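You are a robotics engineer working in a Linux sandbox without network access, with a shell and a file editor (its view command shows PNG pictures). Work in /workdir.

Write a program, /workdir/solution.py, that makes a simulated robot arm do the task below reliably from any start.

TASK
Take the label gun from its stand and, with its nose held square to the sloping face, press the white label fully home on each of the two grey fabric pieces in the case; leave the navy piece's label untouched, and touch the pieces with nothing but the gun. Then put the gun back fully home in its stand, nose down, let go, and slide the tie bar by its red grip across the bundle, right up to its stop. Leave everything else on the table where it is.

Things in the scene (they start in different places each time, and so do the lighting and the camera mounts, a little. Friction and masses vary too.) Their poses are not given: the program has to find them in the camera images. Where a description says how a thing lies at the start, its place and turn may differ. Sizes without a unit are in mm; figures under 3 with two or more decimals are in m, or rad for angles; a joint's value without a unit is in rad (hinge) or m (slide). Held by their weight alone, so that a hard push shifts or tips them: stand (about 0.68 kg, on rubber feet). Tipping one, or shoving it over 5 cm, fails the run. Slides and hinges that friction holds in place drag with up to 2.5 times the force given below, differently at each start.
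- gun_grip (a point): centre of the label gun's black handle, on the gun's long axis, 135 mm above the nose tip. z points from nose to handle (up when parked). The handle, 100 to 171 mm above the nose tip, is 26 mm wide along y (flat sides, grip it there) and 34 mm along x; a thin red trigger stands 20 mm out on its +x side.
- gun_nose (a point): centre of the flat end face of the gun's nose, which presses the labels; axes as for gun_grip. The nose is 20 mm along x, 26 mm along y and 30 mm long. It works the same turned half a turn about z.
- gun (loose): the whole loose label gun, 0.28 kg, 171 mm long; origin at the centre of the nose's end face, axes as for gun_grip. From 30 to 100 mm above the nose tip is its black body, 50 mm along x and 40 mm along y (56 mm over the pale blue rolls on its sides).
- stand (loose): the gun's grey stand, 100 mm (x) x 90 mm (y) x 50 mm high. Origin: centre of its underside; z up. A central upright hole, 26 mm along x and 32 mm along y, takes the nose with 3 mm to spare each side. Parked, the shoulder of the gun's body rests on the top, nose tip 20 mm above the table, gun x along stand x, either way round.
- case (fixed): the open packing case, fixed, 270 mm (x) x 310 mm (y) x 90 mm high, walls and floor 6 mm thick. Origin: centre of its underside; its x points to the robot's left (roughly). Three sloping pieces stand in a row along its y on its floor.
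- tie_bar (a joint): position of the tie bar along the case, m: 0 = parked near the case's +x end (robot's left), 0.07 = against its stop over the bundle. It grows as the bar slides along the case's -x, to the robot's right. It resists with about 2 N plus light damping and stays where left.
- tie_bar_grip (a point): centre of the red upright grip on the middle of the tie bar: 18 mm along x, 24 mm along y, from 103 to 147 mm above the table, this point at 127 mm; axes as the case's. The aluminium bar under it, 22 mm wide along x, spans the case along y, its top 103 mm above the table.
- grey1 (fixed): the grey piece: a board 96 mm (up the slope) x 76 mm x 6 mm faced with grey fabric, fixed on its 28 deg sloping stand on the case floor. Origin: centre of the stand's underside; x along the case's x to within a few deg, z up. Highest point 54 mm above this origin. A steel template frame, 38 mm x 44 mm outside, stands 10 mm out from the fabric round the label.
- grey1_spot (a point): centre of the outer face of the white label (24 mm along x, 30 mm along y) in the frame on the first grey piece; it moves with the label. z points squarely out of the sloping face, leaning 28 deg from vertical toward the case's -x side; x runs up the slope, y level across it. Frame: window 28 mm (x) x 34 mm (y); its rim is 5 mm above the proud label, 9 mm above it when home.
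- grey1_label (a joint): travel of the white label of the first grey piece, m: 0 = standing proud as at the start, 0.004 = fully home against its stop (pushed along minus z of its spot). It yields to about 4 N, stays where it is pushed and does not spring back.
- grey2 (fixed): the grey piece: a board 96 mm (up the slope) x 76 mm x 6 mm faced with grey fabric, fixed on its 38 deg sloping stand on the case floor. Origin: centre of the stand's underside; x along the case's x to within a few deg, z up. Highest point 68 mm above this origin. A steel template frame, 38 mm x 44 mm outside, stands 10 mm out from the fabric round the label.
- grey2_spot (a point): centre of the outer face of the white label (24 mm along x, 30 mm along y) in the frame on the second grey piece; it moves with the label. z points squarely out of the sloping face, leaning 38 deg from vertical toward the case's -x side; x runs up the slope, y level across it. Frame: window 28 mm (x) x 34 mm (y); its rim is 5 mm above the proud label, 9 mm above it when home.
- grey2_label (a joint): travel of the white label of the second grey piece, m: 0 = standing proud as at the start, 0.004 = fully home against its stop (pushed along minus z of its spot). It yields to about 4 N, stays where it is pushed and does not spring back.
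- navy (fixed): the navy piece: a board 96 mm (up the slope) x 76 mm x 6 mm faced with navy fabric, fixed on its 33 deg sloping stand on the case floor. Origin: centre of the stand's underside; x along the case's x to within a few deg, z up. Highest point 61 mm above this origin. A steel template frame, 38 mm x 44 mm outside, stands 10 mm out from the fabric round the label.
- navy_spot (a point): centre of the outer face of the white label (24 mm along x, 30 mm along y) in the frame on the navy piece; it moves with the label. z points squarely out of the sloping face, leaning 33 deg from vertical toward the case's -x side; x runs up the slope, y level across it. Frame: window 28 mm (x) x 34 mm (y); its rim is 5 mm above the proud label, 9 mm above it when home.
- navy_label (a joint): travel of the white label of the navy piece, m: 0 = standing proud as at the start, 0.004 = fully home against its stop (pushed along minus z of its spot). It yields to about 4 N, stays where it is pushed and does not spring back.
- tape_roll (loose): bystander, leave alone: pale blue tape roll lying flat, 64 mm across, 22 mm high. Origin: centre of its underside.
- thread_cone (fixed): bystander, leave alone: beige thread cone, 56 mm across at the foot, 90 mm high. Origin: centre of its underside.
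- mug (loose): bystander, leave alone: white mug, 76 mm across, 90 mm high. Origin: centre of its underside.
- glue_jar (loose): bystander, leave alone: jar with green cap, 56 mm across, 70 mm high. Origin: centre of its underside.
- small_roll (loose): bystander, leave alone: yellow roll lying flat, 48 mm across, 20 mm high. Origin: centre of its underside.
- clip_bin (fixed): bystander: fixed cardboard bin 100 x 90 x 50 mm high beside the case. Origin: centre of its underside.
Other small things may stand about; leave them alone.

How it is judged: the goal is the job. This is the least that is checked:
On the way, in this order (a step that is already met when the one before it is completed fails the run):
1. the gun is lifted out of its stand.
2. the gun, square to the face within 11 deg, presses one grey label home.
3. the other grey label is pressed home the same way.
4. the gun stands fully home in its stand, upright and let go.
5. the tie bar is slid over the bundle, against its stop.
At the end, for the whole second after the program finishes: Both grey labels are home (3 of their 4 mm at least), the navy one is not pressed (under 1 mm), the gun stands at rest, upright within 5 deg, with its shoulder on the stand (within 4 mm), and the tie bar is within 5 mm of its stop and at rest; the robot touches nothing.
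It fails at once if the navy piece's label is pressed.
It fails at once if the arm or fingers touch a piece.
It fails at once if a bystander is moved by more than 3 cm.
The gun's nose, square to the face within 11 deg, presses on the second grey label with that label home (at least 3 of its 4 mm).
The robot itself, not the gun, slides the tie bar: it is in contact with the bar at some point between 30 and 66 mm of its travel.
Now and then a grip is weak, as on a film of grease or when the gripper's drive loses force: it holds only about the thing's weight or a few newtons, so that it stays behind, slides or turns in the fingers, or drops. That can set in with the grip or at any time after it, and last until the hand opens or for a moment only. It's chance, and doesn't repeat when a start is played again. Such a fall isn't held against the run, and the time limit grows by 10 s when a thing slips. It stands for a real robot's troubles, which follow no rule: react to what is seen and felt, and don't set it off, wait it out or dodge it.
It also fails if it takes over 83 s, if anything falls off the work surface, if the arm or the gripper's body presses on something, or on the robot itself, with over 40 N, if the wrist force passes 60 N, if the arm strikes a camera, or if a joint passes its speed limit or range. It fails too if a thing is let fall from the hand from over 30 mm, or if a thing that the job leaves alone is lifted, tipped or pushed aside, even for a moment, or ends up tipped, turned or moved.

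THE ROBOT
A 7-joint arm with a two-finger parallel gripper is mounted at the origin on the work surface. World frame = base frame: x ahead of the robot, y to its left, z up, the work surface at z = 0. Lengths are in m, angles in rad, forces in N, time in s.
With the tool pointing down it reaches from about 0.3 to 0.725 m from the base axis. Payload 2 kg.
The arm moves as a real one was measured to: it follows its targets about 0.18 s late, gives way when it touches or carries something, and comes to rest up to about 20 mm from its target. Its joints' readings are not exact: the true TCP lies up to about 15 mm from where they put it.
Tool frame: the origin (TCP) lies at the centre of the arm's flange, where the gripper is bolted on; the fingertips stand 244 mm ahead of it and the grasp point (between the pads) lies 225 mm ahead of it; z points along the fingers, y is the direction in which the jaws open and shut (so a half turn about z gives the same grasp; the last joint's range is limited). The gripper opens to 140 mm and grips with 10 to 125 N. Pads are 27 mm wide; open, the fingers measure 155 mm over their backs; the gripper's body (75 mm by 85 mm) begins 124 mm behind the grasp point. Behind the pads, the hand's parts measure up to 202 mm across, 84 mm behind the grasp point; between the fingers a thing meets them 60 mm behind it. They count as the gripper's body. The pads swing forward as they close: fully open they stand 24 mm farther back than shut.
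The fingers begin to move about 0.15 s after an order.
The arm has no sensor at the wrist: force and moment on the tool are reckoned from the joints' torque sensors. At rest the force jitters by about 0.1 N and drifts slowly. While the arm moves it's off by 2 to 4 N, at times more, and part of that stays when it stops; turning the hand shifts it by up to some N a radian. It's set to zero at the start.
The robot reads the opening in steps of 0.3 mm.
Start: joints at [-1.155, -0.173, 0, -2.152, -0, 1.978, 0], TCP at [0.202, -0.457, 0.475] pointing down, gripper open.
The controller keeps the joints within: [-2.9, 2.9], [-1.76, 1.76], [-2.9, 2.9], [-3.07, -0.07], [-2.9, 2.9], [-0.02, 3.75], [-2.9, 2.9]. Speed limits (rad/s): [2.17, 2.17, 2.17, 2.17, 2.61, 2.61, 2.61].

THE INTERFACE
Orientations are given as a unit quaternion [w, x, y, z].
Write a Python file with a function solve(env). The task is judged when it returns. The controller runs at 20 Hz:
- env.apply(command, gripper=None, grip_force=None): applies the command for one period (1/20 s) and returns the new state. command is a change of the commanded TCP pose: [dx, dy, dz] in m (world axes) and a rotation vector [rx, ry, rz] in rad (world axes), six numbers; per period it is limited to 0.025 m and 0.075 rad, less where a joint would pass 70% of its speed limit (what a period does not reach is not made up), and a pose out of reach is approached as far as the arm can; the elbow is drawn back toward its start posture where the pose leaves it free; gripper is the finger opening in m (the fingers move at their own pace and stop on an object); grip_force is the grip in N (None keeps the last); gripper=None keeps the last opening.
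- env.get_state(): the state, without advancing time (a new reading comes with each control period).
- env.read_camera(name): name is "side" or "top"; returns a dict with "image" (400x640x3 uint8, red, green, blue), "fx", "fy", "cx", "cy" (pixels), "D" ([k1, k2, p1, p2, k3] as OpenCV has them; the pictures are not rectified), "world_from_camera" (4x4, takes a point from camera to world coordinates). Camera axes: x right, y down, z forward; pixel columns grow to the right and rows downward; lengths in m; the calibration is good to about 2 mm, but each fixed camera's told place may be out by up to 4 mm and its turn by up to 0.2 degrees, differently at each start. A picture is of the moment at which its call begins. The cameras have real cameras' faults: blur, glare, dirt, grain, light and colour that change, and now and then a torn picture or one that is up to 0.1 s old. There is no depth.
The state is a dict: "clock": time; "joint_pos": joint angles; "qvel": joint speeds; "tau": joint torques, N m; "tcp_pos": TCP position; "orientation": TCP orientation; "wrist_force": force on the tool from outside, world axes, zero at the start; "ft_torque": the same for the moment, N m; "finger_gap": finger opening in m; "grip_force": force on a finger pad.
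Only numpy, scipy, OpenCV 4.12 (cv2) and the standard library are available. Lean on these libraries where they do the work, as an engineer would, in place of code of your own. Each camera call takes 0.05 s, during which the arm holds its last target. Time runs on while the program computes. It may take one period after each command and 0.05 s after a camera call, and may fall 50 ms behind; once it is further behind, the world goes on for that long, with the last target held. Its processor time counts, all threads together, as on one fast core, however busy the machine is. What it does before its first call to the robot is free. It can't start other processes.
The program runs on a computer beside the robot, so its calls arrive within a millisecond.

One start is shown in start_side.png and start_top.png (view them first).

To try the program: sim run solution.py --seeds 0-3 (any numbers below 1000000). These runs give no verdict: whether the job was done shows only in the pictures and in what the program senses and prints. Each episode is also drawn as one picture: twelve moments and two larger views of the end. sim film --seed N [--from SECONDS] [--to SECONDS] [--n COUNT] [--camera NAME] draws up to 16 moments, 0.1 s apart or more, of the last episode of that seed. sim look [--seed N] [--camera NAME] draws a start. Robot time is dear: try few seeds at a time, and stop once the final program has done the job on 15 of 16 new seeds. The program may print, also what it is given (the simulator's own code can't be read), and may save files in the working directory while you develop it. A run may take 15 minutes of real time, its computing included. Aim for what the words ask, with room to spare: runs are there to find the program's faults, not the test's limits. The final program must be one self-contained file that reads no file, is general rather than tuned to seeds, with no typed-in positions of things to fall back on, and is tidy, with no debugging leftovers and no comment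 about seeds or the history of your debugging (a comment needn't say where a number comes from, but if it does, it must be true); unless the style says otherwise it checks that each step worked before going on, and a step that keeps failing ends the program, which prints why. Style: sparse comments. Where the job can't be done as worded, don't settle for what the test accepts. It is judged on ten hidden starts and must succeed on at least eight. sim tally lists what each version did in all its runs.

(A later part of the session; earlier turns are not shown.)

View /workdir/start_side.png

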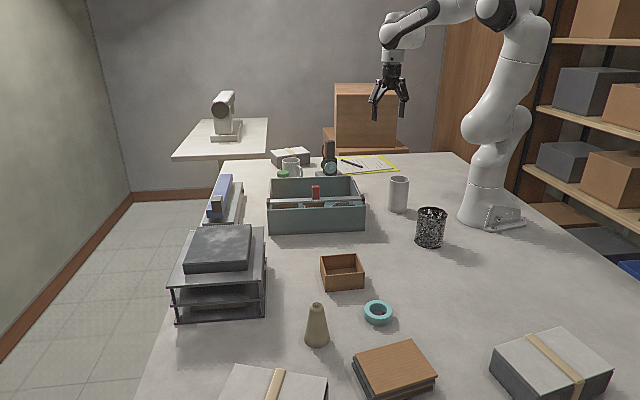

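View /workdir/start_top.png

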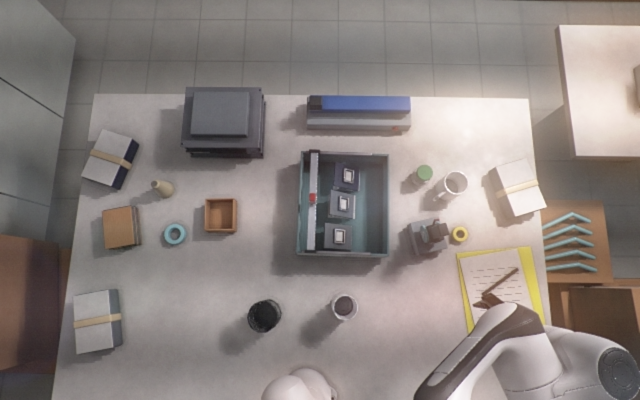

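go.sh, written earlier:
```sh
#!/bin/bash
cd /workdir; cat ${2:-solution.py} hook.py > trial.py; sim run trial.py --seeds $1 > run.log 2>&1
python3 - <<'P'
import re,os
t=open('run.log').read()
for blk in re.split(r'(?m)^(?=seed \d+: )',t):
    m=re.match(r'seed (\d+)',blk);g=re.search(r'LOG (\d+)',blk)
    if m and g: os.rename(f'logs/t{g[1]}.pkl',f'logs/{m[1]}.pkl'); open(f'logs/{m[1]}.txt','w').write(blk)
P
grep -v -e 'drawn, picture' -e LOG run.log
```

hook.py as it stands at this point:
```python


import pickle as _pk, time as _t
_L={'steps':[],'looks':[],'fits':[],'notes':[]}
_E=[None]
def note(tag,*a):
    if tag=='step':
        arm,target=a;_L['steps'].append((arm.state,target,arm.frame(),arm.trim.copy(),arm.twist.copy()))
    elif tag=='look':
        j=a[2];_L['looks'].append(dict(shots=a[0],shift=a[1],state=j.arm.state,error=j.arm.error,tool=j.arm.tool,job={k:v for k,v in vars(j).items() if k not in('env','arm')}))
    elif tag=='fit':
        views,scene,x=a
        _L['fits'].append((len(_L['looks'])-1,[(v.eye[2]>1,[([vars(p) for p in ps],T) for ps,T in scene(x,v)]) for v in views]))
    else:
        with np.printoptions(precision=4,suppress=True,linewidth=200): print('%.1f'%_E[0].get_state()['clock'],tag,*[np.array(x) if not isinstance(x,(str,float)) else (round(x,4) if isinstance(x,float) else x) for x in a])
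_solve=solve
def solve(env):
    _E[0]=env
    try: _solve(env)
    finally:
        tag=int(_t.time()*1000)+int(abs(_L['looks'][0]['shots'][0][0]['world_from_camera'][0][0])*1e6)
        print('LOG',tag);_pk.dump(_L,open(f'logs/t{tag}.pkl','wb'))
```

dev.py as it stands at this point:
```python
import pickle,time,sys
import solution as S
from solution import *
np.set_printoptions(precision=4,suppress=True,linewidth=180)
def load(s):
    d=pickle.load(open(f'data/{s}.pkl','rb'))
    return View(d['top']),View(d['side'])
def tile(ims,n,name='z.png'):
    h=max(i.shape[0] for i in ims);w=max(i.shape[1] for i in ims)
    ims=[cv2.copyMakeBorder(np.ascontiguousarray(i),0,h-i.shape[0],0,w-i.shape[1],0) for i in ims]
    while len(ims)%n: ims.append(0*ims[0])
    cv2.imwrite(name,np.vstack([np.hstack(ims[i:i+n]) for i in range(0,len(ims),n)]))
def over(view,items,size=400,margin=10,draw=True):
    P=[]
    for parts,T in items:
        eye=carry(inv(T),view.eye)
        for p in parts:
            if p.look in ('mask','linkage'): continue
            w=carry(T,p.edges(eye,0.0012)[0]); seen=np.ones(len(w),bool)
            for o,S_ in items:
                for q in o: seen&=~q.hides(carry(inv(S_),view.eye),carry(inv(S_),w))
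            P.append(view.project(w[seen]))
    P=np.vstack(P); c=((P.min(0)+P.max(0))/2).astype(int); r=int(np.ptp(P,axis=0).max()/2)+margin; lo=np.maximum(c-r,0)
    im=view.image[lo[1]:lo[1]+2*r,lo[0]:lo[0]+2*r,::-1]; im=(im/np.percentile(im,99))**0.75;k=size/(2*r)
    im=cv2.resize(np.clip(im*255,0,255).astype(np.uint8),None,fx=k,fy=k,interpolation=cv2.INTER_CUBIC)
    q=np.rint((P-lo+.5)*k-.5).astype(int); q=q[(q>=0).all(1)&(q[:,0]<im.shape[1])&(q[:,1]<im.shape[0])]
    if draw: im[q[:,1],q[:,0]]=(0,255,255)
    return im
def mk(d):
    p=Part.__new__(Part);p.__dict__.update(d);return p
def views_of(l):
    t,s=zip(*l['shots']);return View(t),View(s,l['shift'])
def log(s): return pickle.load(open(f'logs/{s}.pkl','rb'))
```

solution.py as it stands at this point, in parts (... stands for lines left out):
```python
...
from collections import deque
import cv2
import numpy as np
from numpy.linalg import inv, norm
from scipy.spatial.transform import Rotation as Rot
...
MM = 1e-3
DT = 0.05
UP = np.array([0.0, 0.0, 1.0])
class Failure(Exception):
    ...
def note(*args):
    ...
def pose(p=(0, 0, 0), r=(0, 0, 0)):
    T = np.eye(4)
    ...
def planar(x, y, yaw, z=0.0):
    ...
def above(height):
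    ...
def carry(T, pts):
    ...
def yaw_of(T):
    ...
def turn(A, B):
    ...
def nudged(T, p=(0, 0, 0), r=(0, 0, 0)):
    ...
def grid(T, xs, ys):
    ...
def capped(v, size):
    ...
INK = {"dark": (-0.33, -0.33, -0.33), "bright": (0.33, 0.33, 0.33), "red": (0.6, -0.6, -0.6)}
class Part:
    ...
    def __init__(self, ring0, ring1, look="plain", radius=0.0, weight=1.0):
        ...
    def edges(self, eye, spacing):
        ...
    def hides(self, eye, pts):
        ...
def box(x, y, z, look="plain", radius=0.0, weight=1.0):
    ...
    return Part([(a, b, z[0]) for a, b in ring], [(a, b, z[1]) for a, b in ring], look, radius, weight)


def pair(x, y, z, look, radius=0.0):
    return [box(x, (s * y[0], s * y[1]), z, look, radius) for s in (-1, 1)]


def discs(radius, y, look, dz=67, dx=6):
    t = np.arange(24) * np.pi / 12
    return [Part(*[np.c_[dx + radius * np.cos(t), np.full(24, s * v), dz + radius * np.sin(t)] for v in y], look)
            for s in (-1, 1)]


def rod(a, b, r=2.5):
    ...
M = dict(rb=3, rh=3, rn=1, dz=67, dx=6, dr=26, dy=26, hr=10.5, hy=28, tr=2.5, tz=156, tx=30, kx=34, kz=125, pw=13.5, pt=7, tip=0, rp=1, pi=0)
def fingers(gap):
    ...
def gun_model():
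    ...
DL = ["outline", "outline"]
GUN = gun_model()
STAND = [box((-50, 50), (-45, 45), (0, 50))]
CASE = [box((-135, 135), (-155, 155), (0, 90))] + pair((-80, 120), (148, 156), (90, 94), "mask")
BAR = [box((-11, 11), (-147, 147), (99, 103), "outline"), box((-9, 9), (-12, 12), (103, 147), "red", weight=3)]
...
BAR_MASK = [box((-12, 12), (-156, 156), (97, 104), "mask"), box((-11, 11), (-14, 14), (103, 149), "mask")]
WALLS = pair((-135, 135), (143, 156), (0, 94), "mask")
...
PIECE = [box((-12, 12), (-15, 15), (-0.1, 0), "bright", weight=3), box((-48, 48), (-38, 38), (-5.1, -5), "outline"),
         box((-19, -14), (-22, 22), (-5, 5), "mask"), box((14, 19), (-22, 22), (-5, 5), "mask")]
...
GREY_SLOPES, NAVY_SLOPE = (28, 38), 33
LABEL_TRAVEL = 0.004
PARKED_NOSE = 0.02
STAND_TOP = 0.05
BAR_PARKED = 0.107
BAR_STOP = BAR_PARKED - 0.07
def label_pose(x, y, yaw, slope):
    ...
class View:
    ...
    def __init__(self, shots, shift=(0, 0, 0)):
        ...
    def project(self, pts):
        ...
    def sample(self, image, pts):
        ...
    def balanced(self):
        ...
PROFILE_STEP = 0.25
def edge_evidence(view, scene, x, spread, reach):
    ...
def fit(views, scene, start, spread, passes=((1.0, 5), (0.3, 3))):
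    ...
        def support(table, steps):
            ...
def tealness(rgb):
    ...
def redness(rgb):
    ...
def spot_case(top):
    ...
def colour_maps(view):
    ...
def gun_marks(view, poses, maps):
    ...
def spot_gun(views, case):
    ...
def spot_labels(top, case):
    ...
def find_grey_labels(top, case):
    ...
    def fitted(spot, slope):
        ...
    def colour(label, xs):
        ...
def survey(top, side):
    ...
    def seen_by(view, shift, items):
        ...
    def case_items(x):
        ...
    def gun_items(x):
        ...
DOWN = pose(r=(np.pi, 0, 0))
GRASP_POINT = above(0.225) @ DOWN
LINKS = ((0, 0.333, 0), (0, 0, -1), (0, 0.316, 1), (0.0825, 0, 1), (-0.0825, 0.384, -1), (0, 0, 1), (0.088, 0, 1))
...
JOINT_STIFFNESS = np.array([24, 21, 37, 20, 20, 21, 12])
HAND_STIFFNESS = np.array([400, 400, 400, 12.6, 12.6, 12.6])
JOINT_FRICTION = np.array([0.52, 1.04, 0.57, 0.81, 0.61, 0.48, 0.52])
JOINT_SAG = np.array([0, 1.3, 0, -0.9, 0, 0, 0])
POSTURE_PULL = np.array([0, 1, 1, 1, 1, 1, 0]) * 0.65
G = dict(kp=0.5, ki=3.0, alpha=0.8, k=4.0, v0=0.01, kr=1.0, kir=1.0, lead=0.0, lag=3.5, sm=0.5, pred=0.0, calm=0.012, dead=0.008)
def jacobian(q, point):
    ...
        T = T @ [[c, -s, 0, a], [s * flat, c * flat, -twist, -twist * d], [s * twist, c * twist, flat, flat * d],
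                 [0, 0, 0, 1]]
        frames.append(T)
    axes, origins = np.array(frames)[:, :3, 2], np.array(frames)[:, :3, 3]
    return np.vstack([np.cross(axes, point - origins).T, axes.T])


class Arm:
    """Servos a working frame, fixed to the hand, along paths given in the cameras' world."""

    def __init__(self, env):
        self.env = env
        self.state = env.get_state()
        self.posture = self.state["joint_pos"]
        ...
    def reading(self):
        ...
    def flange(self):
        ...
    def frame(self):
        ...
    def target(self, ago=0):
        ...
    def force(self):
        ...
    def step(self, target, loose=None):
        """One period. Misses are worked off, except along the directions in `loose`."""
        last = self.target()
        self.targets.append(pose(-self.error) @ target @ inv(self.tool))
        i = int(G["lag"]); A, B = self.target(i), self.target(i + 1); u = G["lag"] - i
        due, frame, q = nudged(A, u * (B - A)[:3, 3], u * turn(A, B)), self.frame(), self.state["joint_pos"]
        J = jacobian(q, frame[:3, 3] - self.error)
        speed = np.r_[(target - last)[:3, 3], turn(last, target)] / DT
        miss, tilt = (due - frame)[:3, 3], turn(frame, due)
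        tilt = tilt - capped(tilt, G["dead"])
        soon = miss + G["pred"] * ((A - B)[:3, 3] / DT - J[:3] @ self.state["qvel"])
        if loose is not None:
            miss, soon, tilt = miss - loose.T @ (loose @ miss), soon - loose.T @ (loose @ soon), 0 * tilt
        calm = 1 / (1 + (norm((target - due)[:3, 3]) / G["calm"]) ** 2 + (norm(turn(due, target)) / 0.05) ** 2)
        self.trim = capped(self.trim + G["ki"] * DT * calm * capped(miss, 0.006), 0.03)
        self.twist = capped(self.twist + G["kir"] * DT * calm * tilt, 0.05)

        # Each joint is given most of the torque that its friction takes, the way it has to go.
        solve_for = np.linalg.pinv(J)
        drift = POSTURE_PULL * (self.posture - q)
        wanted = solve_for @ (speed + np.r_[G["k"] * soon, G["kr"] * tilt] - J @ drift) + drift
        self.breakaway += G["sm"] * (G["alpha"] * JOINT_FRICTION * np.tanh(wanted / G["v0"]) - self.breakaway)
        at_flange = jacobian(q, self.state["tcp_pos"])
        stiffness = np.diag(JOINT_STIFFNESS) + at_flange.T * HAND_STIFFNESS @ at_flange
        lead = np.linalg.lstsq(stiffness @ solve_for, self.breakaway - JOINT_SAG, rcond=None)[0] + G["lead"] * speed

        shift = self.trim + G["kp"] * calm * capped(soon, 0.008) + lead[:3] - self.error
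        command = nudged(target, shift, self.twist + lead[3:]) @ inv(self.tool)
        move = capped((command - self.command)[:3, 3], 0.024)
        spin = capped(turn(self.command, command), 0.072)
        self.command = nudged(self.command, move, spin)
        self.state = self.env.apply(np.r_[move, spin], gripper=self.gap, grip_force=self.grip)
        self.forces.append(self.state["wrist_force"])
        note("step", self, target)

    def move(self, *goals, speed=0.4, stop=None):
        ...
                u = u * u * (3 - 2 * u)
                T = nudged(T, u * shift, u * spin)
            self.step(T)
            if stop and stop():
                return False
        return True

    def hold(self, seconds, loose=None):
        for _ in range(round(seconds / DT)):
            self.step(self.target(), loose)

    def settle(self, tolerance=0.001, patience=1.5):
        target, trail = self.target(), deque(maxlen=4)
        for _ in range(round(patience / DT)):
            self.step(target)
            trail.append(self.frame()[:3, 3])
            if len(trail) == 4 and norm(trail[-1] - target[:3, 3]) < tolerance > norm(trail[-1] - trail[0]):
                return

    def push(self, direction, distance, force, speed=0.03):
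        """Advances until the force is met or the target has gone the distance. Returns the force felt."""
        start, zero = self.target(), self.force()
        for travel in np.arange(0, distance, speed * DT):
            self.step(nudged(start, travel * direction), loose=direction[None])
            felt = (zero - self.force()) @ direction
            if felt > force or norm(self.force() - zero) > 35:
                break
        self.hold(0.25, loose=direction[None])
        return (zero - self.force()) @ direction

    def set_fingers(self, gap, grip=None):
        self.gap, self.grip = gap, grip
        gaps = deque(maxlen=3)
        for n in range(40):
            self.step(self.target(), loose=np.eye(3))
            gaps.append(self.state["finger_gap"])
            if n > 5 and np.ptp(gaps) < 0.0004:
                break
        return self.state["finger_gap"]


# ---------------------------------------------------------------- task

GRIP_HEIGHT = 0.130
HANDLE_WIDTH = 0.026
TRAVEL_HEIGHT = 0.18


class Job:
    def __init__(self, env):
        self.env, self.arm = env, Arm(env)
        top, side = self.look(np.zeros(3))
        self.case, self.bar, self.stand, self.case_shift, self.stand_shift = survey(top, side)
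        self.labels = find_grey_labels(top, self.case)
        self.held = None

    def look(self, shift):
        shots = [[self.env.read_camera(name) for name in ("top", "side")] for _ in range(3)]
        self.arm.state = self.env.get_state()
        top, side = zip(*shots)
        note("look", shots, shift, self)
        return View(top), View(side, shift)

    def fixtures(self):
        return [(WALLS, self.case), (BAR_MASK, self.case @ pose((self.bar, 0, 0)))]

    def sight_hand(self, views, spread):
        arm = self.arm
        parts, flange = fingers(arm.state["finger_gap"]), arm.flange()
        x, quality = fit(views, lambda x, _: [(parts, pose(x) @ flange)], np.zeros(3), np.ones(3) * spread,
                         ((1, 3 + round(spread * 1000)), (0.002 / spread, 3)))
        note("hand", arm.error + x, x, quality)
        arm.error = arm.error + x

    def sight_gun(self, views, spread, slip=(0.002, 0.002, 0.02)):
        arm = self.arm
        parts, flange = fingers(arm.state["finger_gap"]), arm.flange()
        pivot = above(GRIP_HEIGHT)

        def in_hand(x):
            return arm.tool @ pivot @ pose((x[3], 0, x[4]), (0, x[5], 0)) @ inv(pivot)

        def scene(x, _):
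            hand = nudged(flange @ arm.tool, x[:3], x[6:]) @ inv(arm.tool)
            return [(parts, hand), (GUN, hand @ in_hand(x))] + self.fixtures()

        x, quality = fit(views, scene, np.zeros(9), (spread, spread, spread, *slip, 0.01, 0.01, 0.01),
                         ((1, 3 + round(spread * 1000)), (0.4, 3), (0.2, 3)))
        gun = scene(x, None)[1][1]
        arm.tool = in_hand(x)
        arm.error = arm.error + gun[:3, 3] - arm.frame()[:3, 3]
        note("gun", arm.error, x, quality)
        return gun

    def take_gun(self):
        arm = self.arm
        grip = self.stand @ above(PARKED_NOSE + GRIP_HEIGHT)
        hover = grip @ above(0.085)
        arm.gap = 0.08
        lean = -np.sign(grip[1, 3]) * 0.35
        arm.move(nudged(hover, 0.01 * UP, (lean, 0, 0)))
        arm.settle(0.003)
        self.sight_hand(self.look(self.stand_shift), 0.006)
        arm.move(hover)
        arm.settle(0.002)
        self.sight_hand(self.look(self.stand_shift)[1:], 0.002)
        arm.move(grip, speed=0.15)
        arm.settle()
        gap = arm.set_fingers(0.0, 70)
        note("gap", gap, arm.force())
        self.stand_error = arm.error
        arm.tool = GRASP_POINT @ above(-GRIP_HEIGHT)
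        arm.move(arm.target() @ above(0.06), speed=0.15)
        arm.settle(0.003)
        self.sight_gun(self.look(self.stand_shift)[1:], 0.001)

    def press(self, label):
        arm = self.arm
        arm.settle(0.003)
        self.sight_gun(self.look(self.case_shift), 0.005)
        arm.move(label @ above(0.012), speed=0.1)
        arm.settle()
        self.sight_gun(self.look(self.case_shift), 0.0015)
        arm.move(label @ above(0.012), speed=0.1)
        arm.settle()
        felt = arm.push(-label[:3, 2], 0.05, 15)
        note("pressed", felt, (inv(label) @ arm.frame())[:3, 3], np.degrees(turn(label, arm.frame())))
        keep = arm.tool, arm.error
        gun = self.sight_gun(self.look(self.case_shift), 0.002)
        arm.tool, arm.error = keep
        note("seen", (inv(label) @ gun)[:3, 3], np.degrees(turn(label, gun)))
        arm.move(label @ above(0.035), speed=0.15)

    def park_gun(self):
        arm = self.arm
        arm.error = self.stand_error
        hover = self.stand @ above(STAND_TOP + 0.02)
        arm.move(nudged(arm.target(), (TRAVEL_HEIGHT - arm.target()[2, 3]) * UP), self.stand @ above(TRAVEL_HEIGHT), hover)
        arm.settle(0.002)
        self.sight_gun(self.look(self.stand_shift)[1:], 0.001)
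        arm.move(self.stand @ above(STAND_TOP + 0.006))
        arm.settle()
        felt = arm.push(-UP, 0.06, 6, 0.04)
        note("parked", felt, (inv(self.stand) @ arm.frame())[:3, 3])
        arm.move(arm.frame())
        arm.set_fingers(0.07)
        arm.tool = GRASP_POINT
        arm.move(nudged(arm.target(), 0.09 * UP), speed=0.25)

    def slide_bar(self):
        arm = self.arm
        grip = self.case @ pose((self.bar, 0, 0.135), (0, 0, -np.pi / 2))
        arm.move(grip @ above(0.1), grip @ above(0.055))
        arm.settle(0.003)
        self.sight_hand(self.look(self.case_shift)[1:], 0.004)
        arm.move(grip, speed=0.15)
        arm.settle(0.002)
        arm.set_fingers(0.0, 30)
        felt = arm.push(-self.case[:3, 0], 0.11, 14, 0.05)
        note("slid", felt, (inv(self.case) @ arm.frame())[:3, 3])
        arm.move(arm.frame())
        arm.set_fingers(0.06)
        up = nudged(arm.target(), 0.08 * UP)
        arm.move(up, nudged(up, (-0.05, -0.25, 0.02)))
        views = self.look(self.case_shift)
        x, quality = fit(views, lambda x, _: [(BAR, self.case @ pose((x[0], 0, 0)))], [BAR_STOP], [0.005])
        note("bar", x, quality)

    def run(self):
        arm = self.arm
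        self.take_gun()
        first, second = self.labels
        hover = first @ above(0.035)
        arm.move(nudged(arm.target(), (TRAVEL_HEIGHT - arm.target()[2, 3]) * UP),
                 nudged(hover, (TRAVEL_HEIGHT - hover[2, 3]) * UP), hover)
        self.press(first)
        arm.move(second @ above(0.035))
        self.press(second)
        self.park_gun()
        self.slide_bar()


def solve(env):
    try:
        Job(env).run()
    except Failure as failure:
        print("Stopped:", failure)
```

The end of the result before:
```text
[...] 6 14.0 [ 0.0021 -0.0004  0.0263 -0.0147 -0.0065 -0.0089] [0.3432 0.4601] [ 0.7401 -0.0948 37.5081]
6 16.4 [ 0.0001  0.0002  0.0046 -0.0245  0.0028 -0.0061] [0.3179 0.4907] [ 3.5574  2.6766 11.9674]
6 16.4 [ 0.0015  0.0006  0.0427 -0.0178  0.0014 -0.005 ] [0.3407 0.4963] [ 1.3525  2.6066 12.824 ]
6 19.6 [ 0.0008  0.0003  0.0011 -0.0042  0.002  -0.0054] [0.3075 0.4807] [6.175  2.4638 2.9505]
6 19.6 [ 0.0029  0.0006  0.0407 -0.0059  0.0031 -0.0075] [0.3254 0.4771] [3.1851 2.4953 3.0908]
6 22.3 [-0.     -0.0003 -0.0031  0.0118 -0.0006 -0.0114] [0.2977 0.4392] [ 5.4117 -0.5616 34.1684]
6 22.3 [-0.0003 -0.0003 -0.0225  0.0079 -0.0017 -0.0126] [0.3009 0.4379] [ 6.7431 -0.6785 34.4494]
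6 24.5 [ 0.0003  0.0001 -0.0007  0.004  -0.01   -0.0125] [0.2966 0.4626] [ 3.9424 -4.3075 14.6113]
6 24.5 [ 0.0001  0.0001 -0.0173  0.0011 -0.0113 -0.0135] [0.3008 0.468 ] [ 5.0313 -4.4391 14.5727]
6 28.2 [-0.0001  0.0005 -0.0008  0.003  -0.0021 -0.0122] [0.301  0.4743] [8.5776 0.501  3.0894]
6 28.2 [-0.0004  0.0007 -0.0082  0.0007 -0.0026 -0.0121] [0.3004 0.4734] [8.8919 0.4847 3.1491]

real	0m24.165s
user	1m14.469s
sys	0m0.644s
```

```bash
cd /workdir; sed -i 's/p.edges(eye,0.0012)\[0\]); seen=np.ones(len(w),bool)/p.edges(eye,0.0012)[0]); seen=np.ones(len(w),bool)/; s/for q in o: seen&=/for q in o:\n                    if q is not p: seen\&=/' dev.py
python3 - <<'E'
s=open('solution.py').read()
a=s.index('def discs(');b=s.index('STAND = [')
s=s[:a]+'''def discs(radius, y):
    t = np.arange(24) * np.pi / 12
    rim = np.c_[5.5 + radius * np.cos(t), 0 * t, 66.5 + radius * np.sin(t)]
    return [Part(rim + (0, s * y[0], 0), rim + (0, s * y[1], 0), "outline") for s in (-1, 1)]


def rod(a, b):
    ring = 0.3 * np.array([(-1, -1, 0), (1, -1, 0), (1, 1, 0), (-1, 1, 0)])
    return Part(ring + a, ring + b, "red", 2.5)


def fingers(gap):
    """The pads in the tool frame, and the linkage that may hide them."""
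    half = gap / MM / 2
    tip = 144 + np.sqrt(100 ** 2 - (half - 5) ** 2)
    return (pair((-13.5, 13.5), (half, half + 7), (tip - 65, tip), "dark", 1)
            + pair((-9, 9), (half + 4, half + 12), (tip - 66, tip - 33), "linkage")
            + pair((-16, 16), (half - 3, half + 28), (tip - 110, tip - 62), "linkage"))


GUN = [box((-10, 10), (-13, 13), (0, 34), "outline", 2), box((-25, 25), (-20, 20), (30, 100), "dark", 4.5),
       box((-17, 17), (-13, 13), (94, 171), "dark", 4),
       rod((24, 0, 97), (34, 0, 125)), rod((34, 0, 125), (30, 0, 155.5)),
       *discs(26, (20, 26.3)), *discs(10.5, (26.3, 28.3))]
'''+s[b:]
a=s.index('G = dict(');b=s.index('\n',a)
s=s[:a]+'MAX_REACH = 0.697'+s[b:]
s=s.replace('''        i = int(G["lag"]); A, B = self.target(i), self.target(i + 1); u = G["lag"] - i
        due, frame, q = nudged(A, u * (B - A)[:3, 3], u * turn(A, B)), self.frame(), self.state["joint_pos"]
''','''        A, B = self.target(4), self.target(5)
        due, frame, q = nudged(A, (B - A)[:3, 3] / 2, turn(A, B) / 2), self.frame(), self.state["joint_pos"]
''')
for k,v in {'kp': 0.55, 'ki': 4.5, 'alpha': 0.77, 'k': 5.3, 'v0': 0.013, 'kr': 1.8, 'kir': 0.3, 'lead': 0.035, 'sm': 0.55, 'pred': 0.1, 'calm': 0.028, 'dead': 0.003}.items(): s=s.replace(f'G["{k}"]',str(v))
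s=s.replace('''class Arm:''','''def reach(flange):
    """Distance from the shoulder to the wrist; the arm is straight at 0.719."""
    offset, axis = carry(flange, (0, 0, -0.107)) - 0.333 * UP, flange[:3, 2]
    return np.hypot(offset @ axis, norm(np.cross(offset, axis)) - 0.088)


class Arm:''')
a=s.index('    def hold(self');b=s.index('def solve(env)')
s=s[:a]+'''    def hold(self, seconds, loose=None):
        for _ in range(round(seconds / DT)):
            self.step(self.target(), loose)

    def settle(self, tolerance=0.002, patience=1.5):
        target, trail = self.target(), deque(maxlen=4)
        for _ in range(round(patience / DT)):
            self.step(target)
            trail.append(self.frame()[:3, 3])
            if len(trail) == 4 and norm(trail[-1] - target[:3, 3]) < tolerance > 3 * norm(trail[-1] - trail[0]):
                return

    def push(self, goal, direction, force, touch, speed, overrun=0.05):
        """Advances steadily along the line through the goal until the force is met, and returns the force felt.

        It expects to touch nothing farther than `touch` before the goal.
        """
        start = self.target()
        gap = (goal - start)[:3, 3] @ direction
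        aside, spin = (start - goal)[:3, 3] + gap * direction, turn(goal, start)
        free, self.free_trim, felt = deque([self.force()], maxlen=8), self.trim, 0.0
        blend = 0.4 + 4 * norm(spin)
        for t in np.arange(DT, (gap + overrun) / speed, DT):
            u = min(1.0, t / blend)
            rest = 1 - u * u * (3 - 2 * u)
            self.step(nudged(goal, rest * aside + (speed * t - gap) * direction, rest * spin),
                      direction[None] if gap - speed * t < touch - 0.004 else None)
            load = np.mean(free, 0) - self.force()
            felt = load @ direction
            if felt > force or norm(load) > 30:
                break
            if (goal - self.frame())[:3, 3] @ direction > touch and norm(load) < 3:
                free.append(self.state["wrist_force"])
                self.free_trim = self.trim
        self.hold(0.3, np.eye(3))
        return (np.mean(free, 0) - self.force()) @ direction

    def relax(self):
        """Stops pushing: the target returns to where the hand is."""
        self.targets.extend([self.reading()] * 6)
        self.trim = self.free_trim
        self.hold(0.1, np.eye(3))

    def set_fingers(self, gap, grip=None):
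        self.gap, self.grip = gap, grip
        gaps = deque(maxlen=3)
        for n in range(40):
            self.step(self.target(), np.eye(3))
            gaps.append(self.state["finger_gap"])
            if n > 5 and np.ptp(gaps) < 0.0004:
                break
        return self.state["finger_gap"]


# ---------------------------------------------------------------- task

GRIP_HEIGHT = 0.127
HANDLE_WIDTH = 0.026
TRAVEL_HEIGHT = 0.18
HOVER = 0.032


def at_height(T, z):
    return nudged(T, (z - T[2, 3]) * UP)


class Job:
    def __init__(self, env):
        self.env, self.arm = env, Arm(env)
        (top, side), _ = self.look(np.zeros(3))
        self.case, self.bar, self.stand, self.case_shift, self.stand_shift = survey(top, side)
        self.labels = sorted(find_grey_labels(top, self.case), key=lambda label: label[0, 3])

    def look(self, shift):
        """Both cameras' views, and the flange's pose as they were taken."""
        shots, flanges = [], []
        for _ in range(3):
            top = self.env.read_camera("top")
            self.arm.state = self.env.get_state()
            flanges.append(self.arm.flange())
            shots.append((top, self.env.read_camera("side")))
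        note("look", shots, shift, self, flanges)
        top, side = zip(*shots)
        return [View(top), View(side, shift)], flanges[1]

    def fixtures(self):
        return [(WALLS, self.case), (BAR_MASK, self.case @ pose((self.bar, 0, 0)))]

    def sight_hand(self, shift, spread, cameras):
        arm = self.arm
        views, flange = self.look(shift)
        parts = fingers(arm.state["finger_gap"])
        x, quality = fit(views[cameras], lambda x, _: [(parts, pose(x) @ flange)], np.zeros(3), np.ones(3) * spread,
                         ((1, 3 + round(spread * 1000)), (0.002 / spread, 3)))
        note("hand", arm.error + x, x, quality)
        arm.error = arm.error + x

    def sight_gun(self, shift, spread, cameras, slip):
        arm = self.arm
        views, flange = self.look(shift)
        parts, pivot = fingers(arm.state["finger_gap"]), above(GRIP_HEIGHT)

        def in_hand(x):
            return arm.tool @ pivot @ pose((x[3], 0, x[4]), (0, x[5], 0)) @ inv(pivot)

        def scene(x, _):
            hand = nudged(flange @ arm.tool @ pivot, x[:3], x[6:]) @ inv(arm.tool @ pivot)
            return [(parts, hand), (GUN, hand @ in_hand(x))] + self.fixtures()

        x, quality = fit(views[cameras], scene, np.zeros(9), (spread, spread, spread, *slip, 0.007, 0.007, 0.007),
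                         ((1, 3 + round(spread * 1000)), (0.4, 3), (0.2, 3)))
        gun = scene(x, None)[1][1]
        arm.tool = in_hand(x)
        arm.error = arm.error + (gun - flange @ arm.tool)[:3, 3]
        note("gun", arm.error, x, quality)
        return gun

    def take_gun(self):
        arm = self.arm
        grip = self.stand @ above(PARKED_NOSE + GRIP_HEIGHT)
        hover = grip @ above(0.085)
        arm.gap = 0.08
        lean = -np.sign(grip[1, 3]) * 0.35
        arm.move(nudged(hover, 0.01 * UP, (lean, 0, 0)))
        arm.settle(0.004)
        self.sight_hand(self.stand_shift, 0.006, BOTH)
        arm.move(hover)
        arm.settle(0.003)
        self.sight_hand(self.stand_shift, 0.002, SIDE)
        arm.move(grip, speed=0.15)
        arm.settle(0.0012)
        gap = arm.set_fingers(0.0, 70)
        note("gap", gap, arm.force())
        self.stand_error = arm.error
        arm.tool = GRASP_POINT @ above(-GRIP_HEIGHT)
        arm.move(arm.target() @ above(0.05), speed=0.1)
        arm.settle(0.004)
        self.sight_gun(self.stand_shift, 0.001, SIDE, (0.002, 0.002, 0.02))

    def square_to(self, label):
        """The gun's pose on a label, leant toward the robot only as far as its reach demands."""
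        inward = np.cross(label[:3, 2], -label[:3, 3] * (1, 1, 0) - 0.3 * np.array([0, label[1, 2], 0]))
        for lean in np.radians(np.arange(0, 7.1, 0.5)):
            gun = nudged(label, r=lean * inward / norm(inward))
            if reach(nudged(gun, HOVER * label[:3, 2] - self.arm.error) @ inv(self.arm.tool)) < MAX_REACH:
                break
        note("lean", lean)
        return gun

    def press(self, label, goal):
        arm, normal = self.arm, label[:3, 2]
        arm.settle(0.004)
        self.sight_gun(self.case_shift, 0.005, BOTH, (0.001, 0.001, 0.005))
        for offset in ((0, 0), (-0.004, 0), (0.004, 0)):
            felt = arm.push(nudged(goal, label[:3, :2] @ offset), -normal, 15, 0.009, 0.022)
            where = carry(inv(label), arm.frame()[:3, 3])
            note("pressed", felt, where, np.degrees(turn(label, arm.frame())))
            keep = arm.tool, arm.error
            gun = self.sight_gun(self.case_shift, 0.002, BOTH, (0.001, 0.001, 0.005))
            arm.tool, arm.error = keep
            note("seen", (inv(label) @ gun)[:3, 3], np.degrees(turn(label, gun)))
            arm.relax()
            arm.move(nudged(arm.target(), 0.012 * normal), nudged(goal, HOVER * normal), speed=0.15)
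            if where[2] < -0.001:
                return
            arm.settle(0.004)

    def park_gun(self):
        arm = self.arm
        arm.settle(0.003)
        self.sight_gun(self.stand_shift, 0.001, SIDE, (0.002, 0.002, 0.02))
        felt = arm.push(self.stand @ above(PARKED_NOSE), -UP, 6, 0.034, 0.025)
        note("parked", felt, (inv(self.stand) @ arm.frame())[:3, 3])
        arm.relax()
        arm.set_fingers(0.07)
        arm.tool = GRASP_POINT
        arm.move(nudged(arm.target(), 0.09 * UP), speed=0.25)

    def slide_bar(self):
        arm = self.arm
        grip = self.case @ pose((self.bar, 0, 0.135), (0, 0, -np.pi / 2))
        arm.move(grip @ above(0.1), grip @ above(0.055))
        arm.settle(0.004)
        self.sight_hand(self.case_shift, 0.004, SIDE)
        arm.move(grip, speed=0.15)
        arm.settle(0.003)
        arm.set_fingers(0.0, 30)
        felt = arm.push(nudged(grip, (BAR_STOP - self.bar) * self.case[:3, 0]), -self.case[:3, 0], 12, 0.012, 0.05)
        note("slid", felt, (inv(self.case) @ arm.frame())[:3, 3])
        arm.relax()
        arm.set_fingers(0.06)
        up = nudged(arm.target(), 0.08 * UP)
        arm.move(up, nudged(up, (-0.05, -0.25, 0.02)))
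        views, _ = self.look(self.case_shift)
        x, quality = fit(views, lambda x, _: [(BAR, self.case @ pose((x[0], 0, 0)))], [BAR_STOP], [0.005])
        note("bar", x, quality)

    def run(self):
        arm = self.arm
        self.take_gun()
        goals = [self.square_to(label) for label in self.labels]
        hovers = [nudged(goal, HOVER * label[:3, 2]) for goal, label in zip(goals, self.labels)]
        entry = at_height(hovers[0], TRAVEL_HEIGHT)
        arm.move(at_height(arm.target(), TRAVEL_HEIGHT), entry, hovers[0])
        self.press(self.labels[0], goals[0])
        arm.move(nudged(hovers[0], 0.02 * UP), hovers[1])
        self.press(self.labels[1], goals[1])
        arm.error = self.stand_error
        arm.move(entry, self.stand @ above(TRAVEL_HEIGHT), self.stand @ above(STAND_TOP + 0.025))
        self.park_gun()
        self.slide_bar()


'''+s[b:]
s=s.replace("HOVER = 0.032\n","HOVER = 0.032\nBOTH, SIDE = slice(0, 2), slice(1, 2)\n")
open('solution.py','w').write(s)
h=open('hook.py').read().replace("tool=j.arm.tool,","tool=j.arm.tool,flanges=a[3],")
open('hook.py','w').write(h)
E
time ./go.sh 0,6,17,9
```

```text
seed 0: ran (42.36 s, 0.31 s of it while the program computed)
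  peaks (forces smoothed over 0.04 s; joint_speed as a share of its limit): {'wrist_N': 18.38, 'joint_speed': 0.68}
  printed:
    0.5 survey [ 0.5435 -0.0365  1.4048  0.0949  0.004   0.0025  0.0029] [0.3665 0.5785] [ 0.4879  0.3417  0.1575  0.001  -0.     -0.001 ] [0.288  0.5923]
    0.5 pieces [ 0.6205 -1.4427 -1.8005] [1.0115 2.038 ] [0.2842 0.735 ]
    4.7 hand [-0.0012  0.0095 -0.0007] [-0.0012  0.0095 -0.0007] [0.5045 0.7014]
    6.4 hand [-0.0005  0.008   0.    ] [ 0.0007 -0.0015  0.0008] [0.6339]
    8.2 gap 0.0254 [-4.5399 -0.7854 -2.1331]
    9.5 gun [-0.0006  0.0087 -0.0002] [ 0.0002 -0.     -0.0003 -0.0005 -0.0007  0.0043  0.0055  0.0024  0.0006] [0.6872]
    9.5 lean 0.0
    9.5 lean 0.0
    13.8 gun [0.0093 0.0086 0.003 ] [ 0.0094  0.0003  0.0034  0.0011 -0.0001  0.0019 -0.0034 -0.0044 -0.0005] [0.2587 0.4468]
    17.1 pressed 16.9606 [-0.0001 -0.0003 -0.0055] [0.1089 0.2165 0.0644]
    17.4 gun [0.0082 0.0083 0.0031] [-0.0007 -0.0002  0.0002  0.0003  0.0002  0.0009 -0.0012  0.0025  0.003 ] [0.3104 0.4151]
    17.4 seen [-0.0002  0.0008 -0.0049] [0.0256 0.3643 0.2195]
    20.2 gun [0.0098 0.0089 0.0046] [-0.      0.0005  0.0017  0.0004 -0.0002  0.0005 -0.0017 -0.0037 -0.0018] [0.2582 0.413 ]
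    23.5 pressed 15.4441 [ 0.0001 -0.0003 -0.0056] [ 0.4063 -0.6431 -0.1449]
    23.8 gun [0.009  0.0084 0.0046] [-0.0009 -0.0003  0.0001  0.0002  0.0001  0.001  -0.0019  0.0004 -0.0008] [0.2687 0.4637]
    23.8 seen [-0.0003  0.0004 -0.0052] [ 0.2255 -0.6219 -0.169 ]
    28.3 gun [-0.0009  0.0085  0.0001] [-0.0002 -0.0004  0.0001 -0.0013  0.0002 -0.0046  0.0063  0.0012 -0.0004] [0.6941]
    31.1 parked 7.8776 [ 0.0005 -0.0001  0.0195]
    34.8 hand [0.003  0.0065 0.0003] [ 0.0039 -0.0019  0.0002] [0.735]
    38.7 slid 14.693 [0.0347 0.0002 0.1362]
    41.0 bar [0.0385] [0.6624 0.7409]
seed 6: ran (42.33 s, 0.28 s of it while the program computed)
  peaks (forces smoothed over 0.04 s; joint_speed as a share of its limit): {'wrist_N': 21.05, 'joint_speed': 0.55}
  printed:
    0.5 survey [ 0.5492 -0.0323  1.5296  0.098   0.0001 -0.0007  0.0006] [0.4939 0.639 ] [ 0.5512 -0.3194 -0.1008  0.0009  0.0004 -0.0011] [0.3162 0.6596]
    0.5 pieces [ 1.8622 -1.5016 -1.2212] [0.9903 1.5483] [0.1678 0.5362]
    3.2 hand [0.0063 0.0073 0.0033] [0.0063 0.0073 0.0033] [0.4252 0.6715]
    4.9 hand [0.0045 0.0078 0.0015] [-0.0018  0.0005 -0.0018] [0.865]
    6.6 gap 0.0254 [-3.7516  0.0365 -1.8963]
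    7.9 gun [0.0029 0.0079 0.0015] [-0.0018  0.0001  0.      0.0026 -0.0003 -0.     -0.0004 -0.0009  0.0001] [0.695]
    7.9 lean 0.0
    7.9 lean 0.0
    12.0 gun [0.0048 0.0036 0.0029] [ 0.002  -0.0042  0.0014 -0.0002  0.0003  0.0001 -0.0007  0.0032 -0.0031] [0.2447 0.4336]
    15.5 pressed 16.5426 [-0.0003 -0.0003 -0.0052] [-0.5848  0.0386 -0.5169]
    15.8 gun [0.0041 0.0026 0.0032] [-0.0001 -0.0007  0.0005 -0.0003  0.0004  0.0014 -0.0023  0.0055 -0.0001] [0.2719 0.4705]
    15.8 seen [-0.0014  0.0003 -0.0039] [-0.7986  0.3573 -0.5214]
    18.7 gun [0.0032 0.0069 0.0052] [-0.0015  0.0043  0.0028 -0.0003 -0.0008  0.0041 -0.0084  0.0021 -0.0035] [0.2312 0.4583]
    22.0 pressed 15.383 [-0.0003 -0.0002 -0.0054] [-0.0635 -0.2901 -0.2753]
    22.3 gun [0.0033 0.0071 0.0048] [-0.0001  0.0003 -0.0003  0.0001  0.0004  0.0014 -0.0015 -0.0001 -0.0025] [0.3325 0.5352]
    22.3 seen [-0.0004 -0.0003 -0.0054] [-0.2319 -0.2975 -0.4182]
    27.3 gun [0.0044 0.0079 0.0017] [-0.0004 -0.0001  0.0001 -0.0014  0.0005 -0.0128  0.0018 -0.0027 -0.0006] [0.6657]
    30.3 parked 9.1303 [ 0.0001 -0.      0.0206]
    34.5 hand [-0.0016  0.0073  0.0027] [-0.006  -0.0007  0.0011] [0.7141]
    38.7 slid 15.9121 [0.0386 0.0008 0.1359]
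    41.0 bar [0.0399] [0.6838 0.6709]
seed 17: ran (39.73 s, 0.28 s of it while the program computed)
  peaks (forces smoothed over 0.04 s; joint_speed as a share of its limit): {'wrist_N': 18.98, 'joint_speed': 0.62}
  printed:
    0.5 survey [ 0.5883 -0.0969  1.5264  0.1034 -0.0052  0.0038 -0.0044] [0.4703 0.5307] [ 0.4816 -0.3785  0.0648 -0.0007  0.0003  0.0002] [0.3627 0.4823]
    0.5 pieces [ 1.7859 -1.814  -1.6696] [1.1574 1.7117] [0.3468 0.6212]
    2.9 hand [0.0031 0.0206 0.004 ] [0.0031 0.0206 0.004 ] [0.3275 0.5193]
    4.6 hand [0.0021 0.0205 0.004 ] [-0.001  -0.0001  0.    ] [0.5702]
    6.2 gap 0.0254 [-1.7768  0.8804 -0.5368]
    7.5 gun [0.0021 0.0202 0.0045] [-0.0001 -0.0002  0.0005  0.0014  0.0018  0.001  -0.0009 -0.0007 -0.0022] [0.4936]
    7.5 lean 0.0
    7.5 lean 0.0785
    10.7 gun [-0.0004  0.0116  0.0051] [-0.0019 -0.0086  0.0007 -0.0002  0.0002  0.0002 -0.0001  0.0057 -0.    ] [0.2655 0.3614]
    14.1 pressed 15.1987 [ 0.     -0.0002 -0.0048] [-0.1857  0.3946 -0.2783]
    14.4 gun [-0.0006  0.0116  0.0041] [ 0.0009  0.0001 -0.0009 -0.     -0.0001  0.0009 -0.001   0.0097  0.0001] [0.3031 0.4053]
    14.4 seen [-0.0006  0.     -0.0057] [-0.2945  0.9549 -0.2703]
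    16.9 gun [-0.0004  0.0124  0.006 ] [ 0.0003  0.0008  0.0008  0.0001 -0.0001  0.0002 -0.0004 -0.0017  0.0063] [0.2614 0.4251]
    20.5 pressed 16.2269 [-0.0002  0.     -0.005 ] [-2.5532 -3.7208 -4.0214]
    20.8 gun [-0.0006  0.012   0.0057] [ 0.0002 -0.0003 -0.0001  0.      0.0002  0.0013 -0.0018 -0.0007  0.0065] [0.1711 0.4492]
    20.8 seen [-0.0008  0.0003 -0.0047] [-2.7219 -3.7671 -3.6476]
    25.2 gun [0.0023 0.0204 0.0042] [-0.     -0.0001  0.0001  0.0003  0.0005 -0.0075  0.0003 -0.0015 -0.0015] [0.5143]
    27.9 parked 7.0046 [-0.0001  0.0008  0.0229]
    32.2 hand [-0.0027  0.0206  0.0033] [-0.005   0.0002 -0.0008] [0.8249]
    36.1 slid 15.0827 [0.0464 0.0004 0.1364]
    38.4 bar [0.0399] [0.6162 0.7073]
seed 9: ran (40.75 s, 0.3 s of it while the program computed)
  peaks (forces smoothed over 0.04 s; joint_speed as a share of its limit): {'wrist_N': 18.86, 'joint_speed': 0.6}
  printed:
    0.5 survey [ 0.5396 -0.0674  1.666   0.1013  0.002   0.0025  0.0072] [0.4586 0.4154] [ 0.4916 -0.3321  0.2495 -0.0016  0.0002  0.0008] [0.4186 0.5054]
    0.6 pieces [ 0.3073 -2.4504 -1.9024] [1.0157 1.469 ] [0.2489 0.5346]
    3.0 hand [0.0123 0.0081 0.0035] [0.0123 0.0081 0.0035] [0.3639 0.3547]
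    4.8 hand [0.0114 0.0089 0.0018] [-0.0009  0.0007 -0.0017] [0.7076]
    6.5 gap 0.0254 [-0.8905  1.6287 -3.2871]
    7.8 gun [0.0114 0.0088 0.0017] [-0.      0.     -0.      0.001  -0.0004  0.0007 -0.0006 -0.0006  0.0013] [0.5241]
    7.8 lean 0.0
    7.8 lean 0.0
    11.3 gun [0.0115 0.0092 0.0031] [-0.0001 -0.0001  0.0011  0.001   0.0009 -0.0018  0.0037  0.0021 -0.0062] [0.219  0.4158]
    14.7 pressed 17.0428 [-0.0003 -0.0001 -0.0049] [-0.6568  0.2551 -0.3542]
    15.0 gun [0.0123 0.0086 0.002 ] [-0.0003 -0.001  -0.0012  0.0003  0.0011 -0.0011  0.0035 -0.0074 -0.0045] [0.2412 0.3261]
    15.0 seen [-0.0008 -0.0009 -0.0044] [-0.389  -0.161  -0.6128]
    17.8 gun [0.0115 0.0101 0.0039] [-0.0007  0.0009  0.0009  0.0004  0.0003  0.0006 -0.001  -0.0022 -0.0057] [0.2155 0.4219]
    21.2 pressed 15.8904 [ 0.0001 -0.     -0.005 ] [-1.0938 -0.6803 -1.2332]
    21.5 gun [0.012  0.0087 0.0035] [-0.0002 -0.0012 -0.0002  0.0005  0.0001  0.0015 -0.0023 -0.0023 -0.0056] [0.2056 0.3875]
    21.5 seen [-0.001  -0.0003 -0.0044] [-1.3111 -0.8251 -1.5575]
    26.1 gun [0.0113 0.0089 0.0017] [-0.0003  0.0001 -0.0001 -0.0007 -0.0009  0.004  -0.0002 -0.0013  0.0011] [0.5311]
    29.0 parked 8.3955 [ 0.0001 -0.0002  0.0204]
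    33.1 hand [0.0054 0.0088 0.0002] [-0.0059 -0.0001 -0.0014] [0.7597]
    37.1 slid 14.8961 [0.0376 0.0005 0.1362]
    39.4 bar [0.0385] [0.6111 0.6176]
4 run

real	1m12.946s
user	0m0.053s
sys	0m0.048s
```

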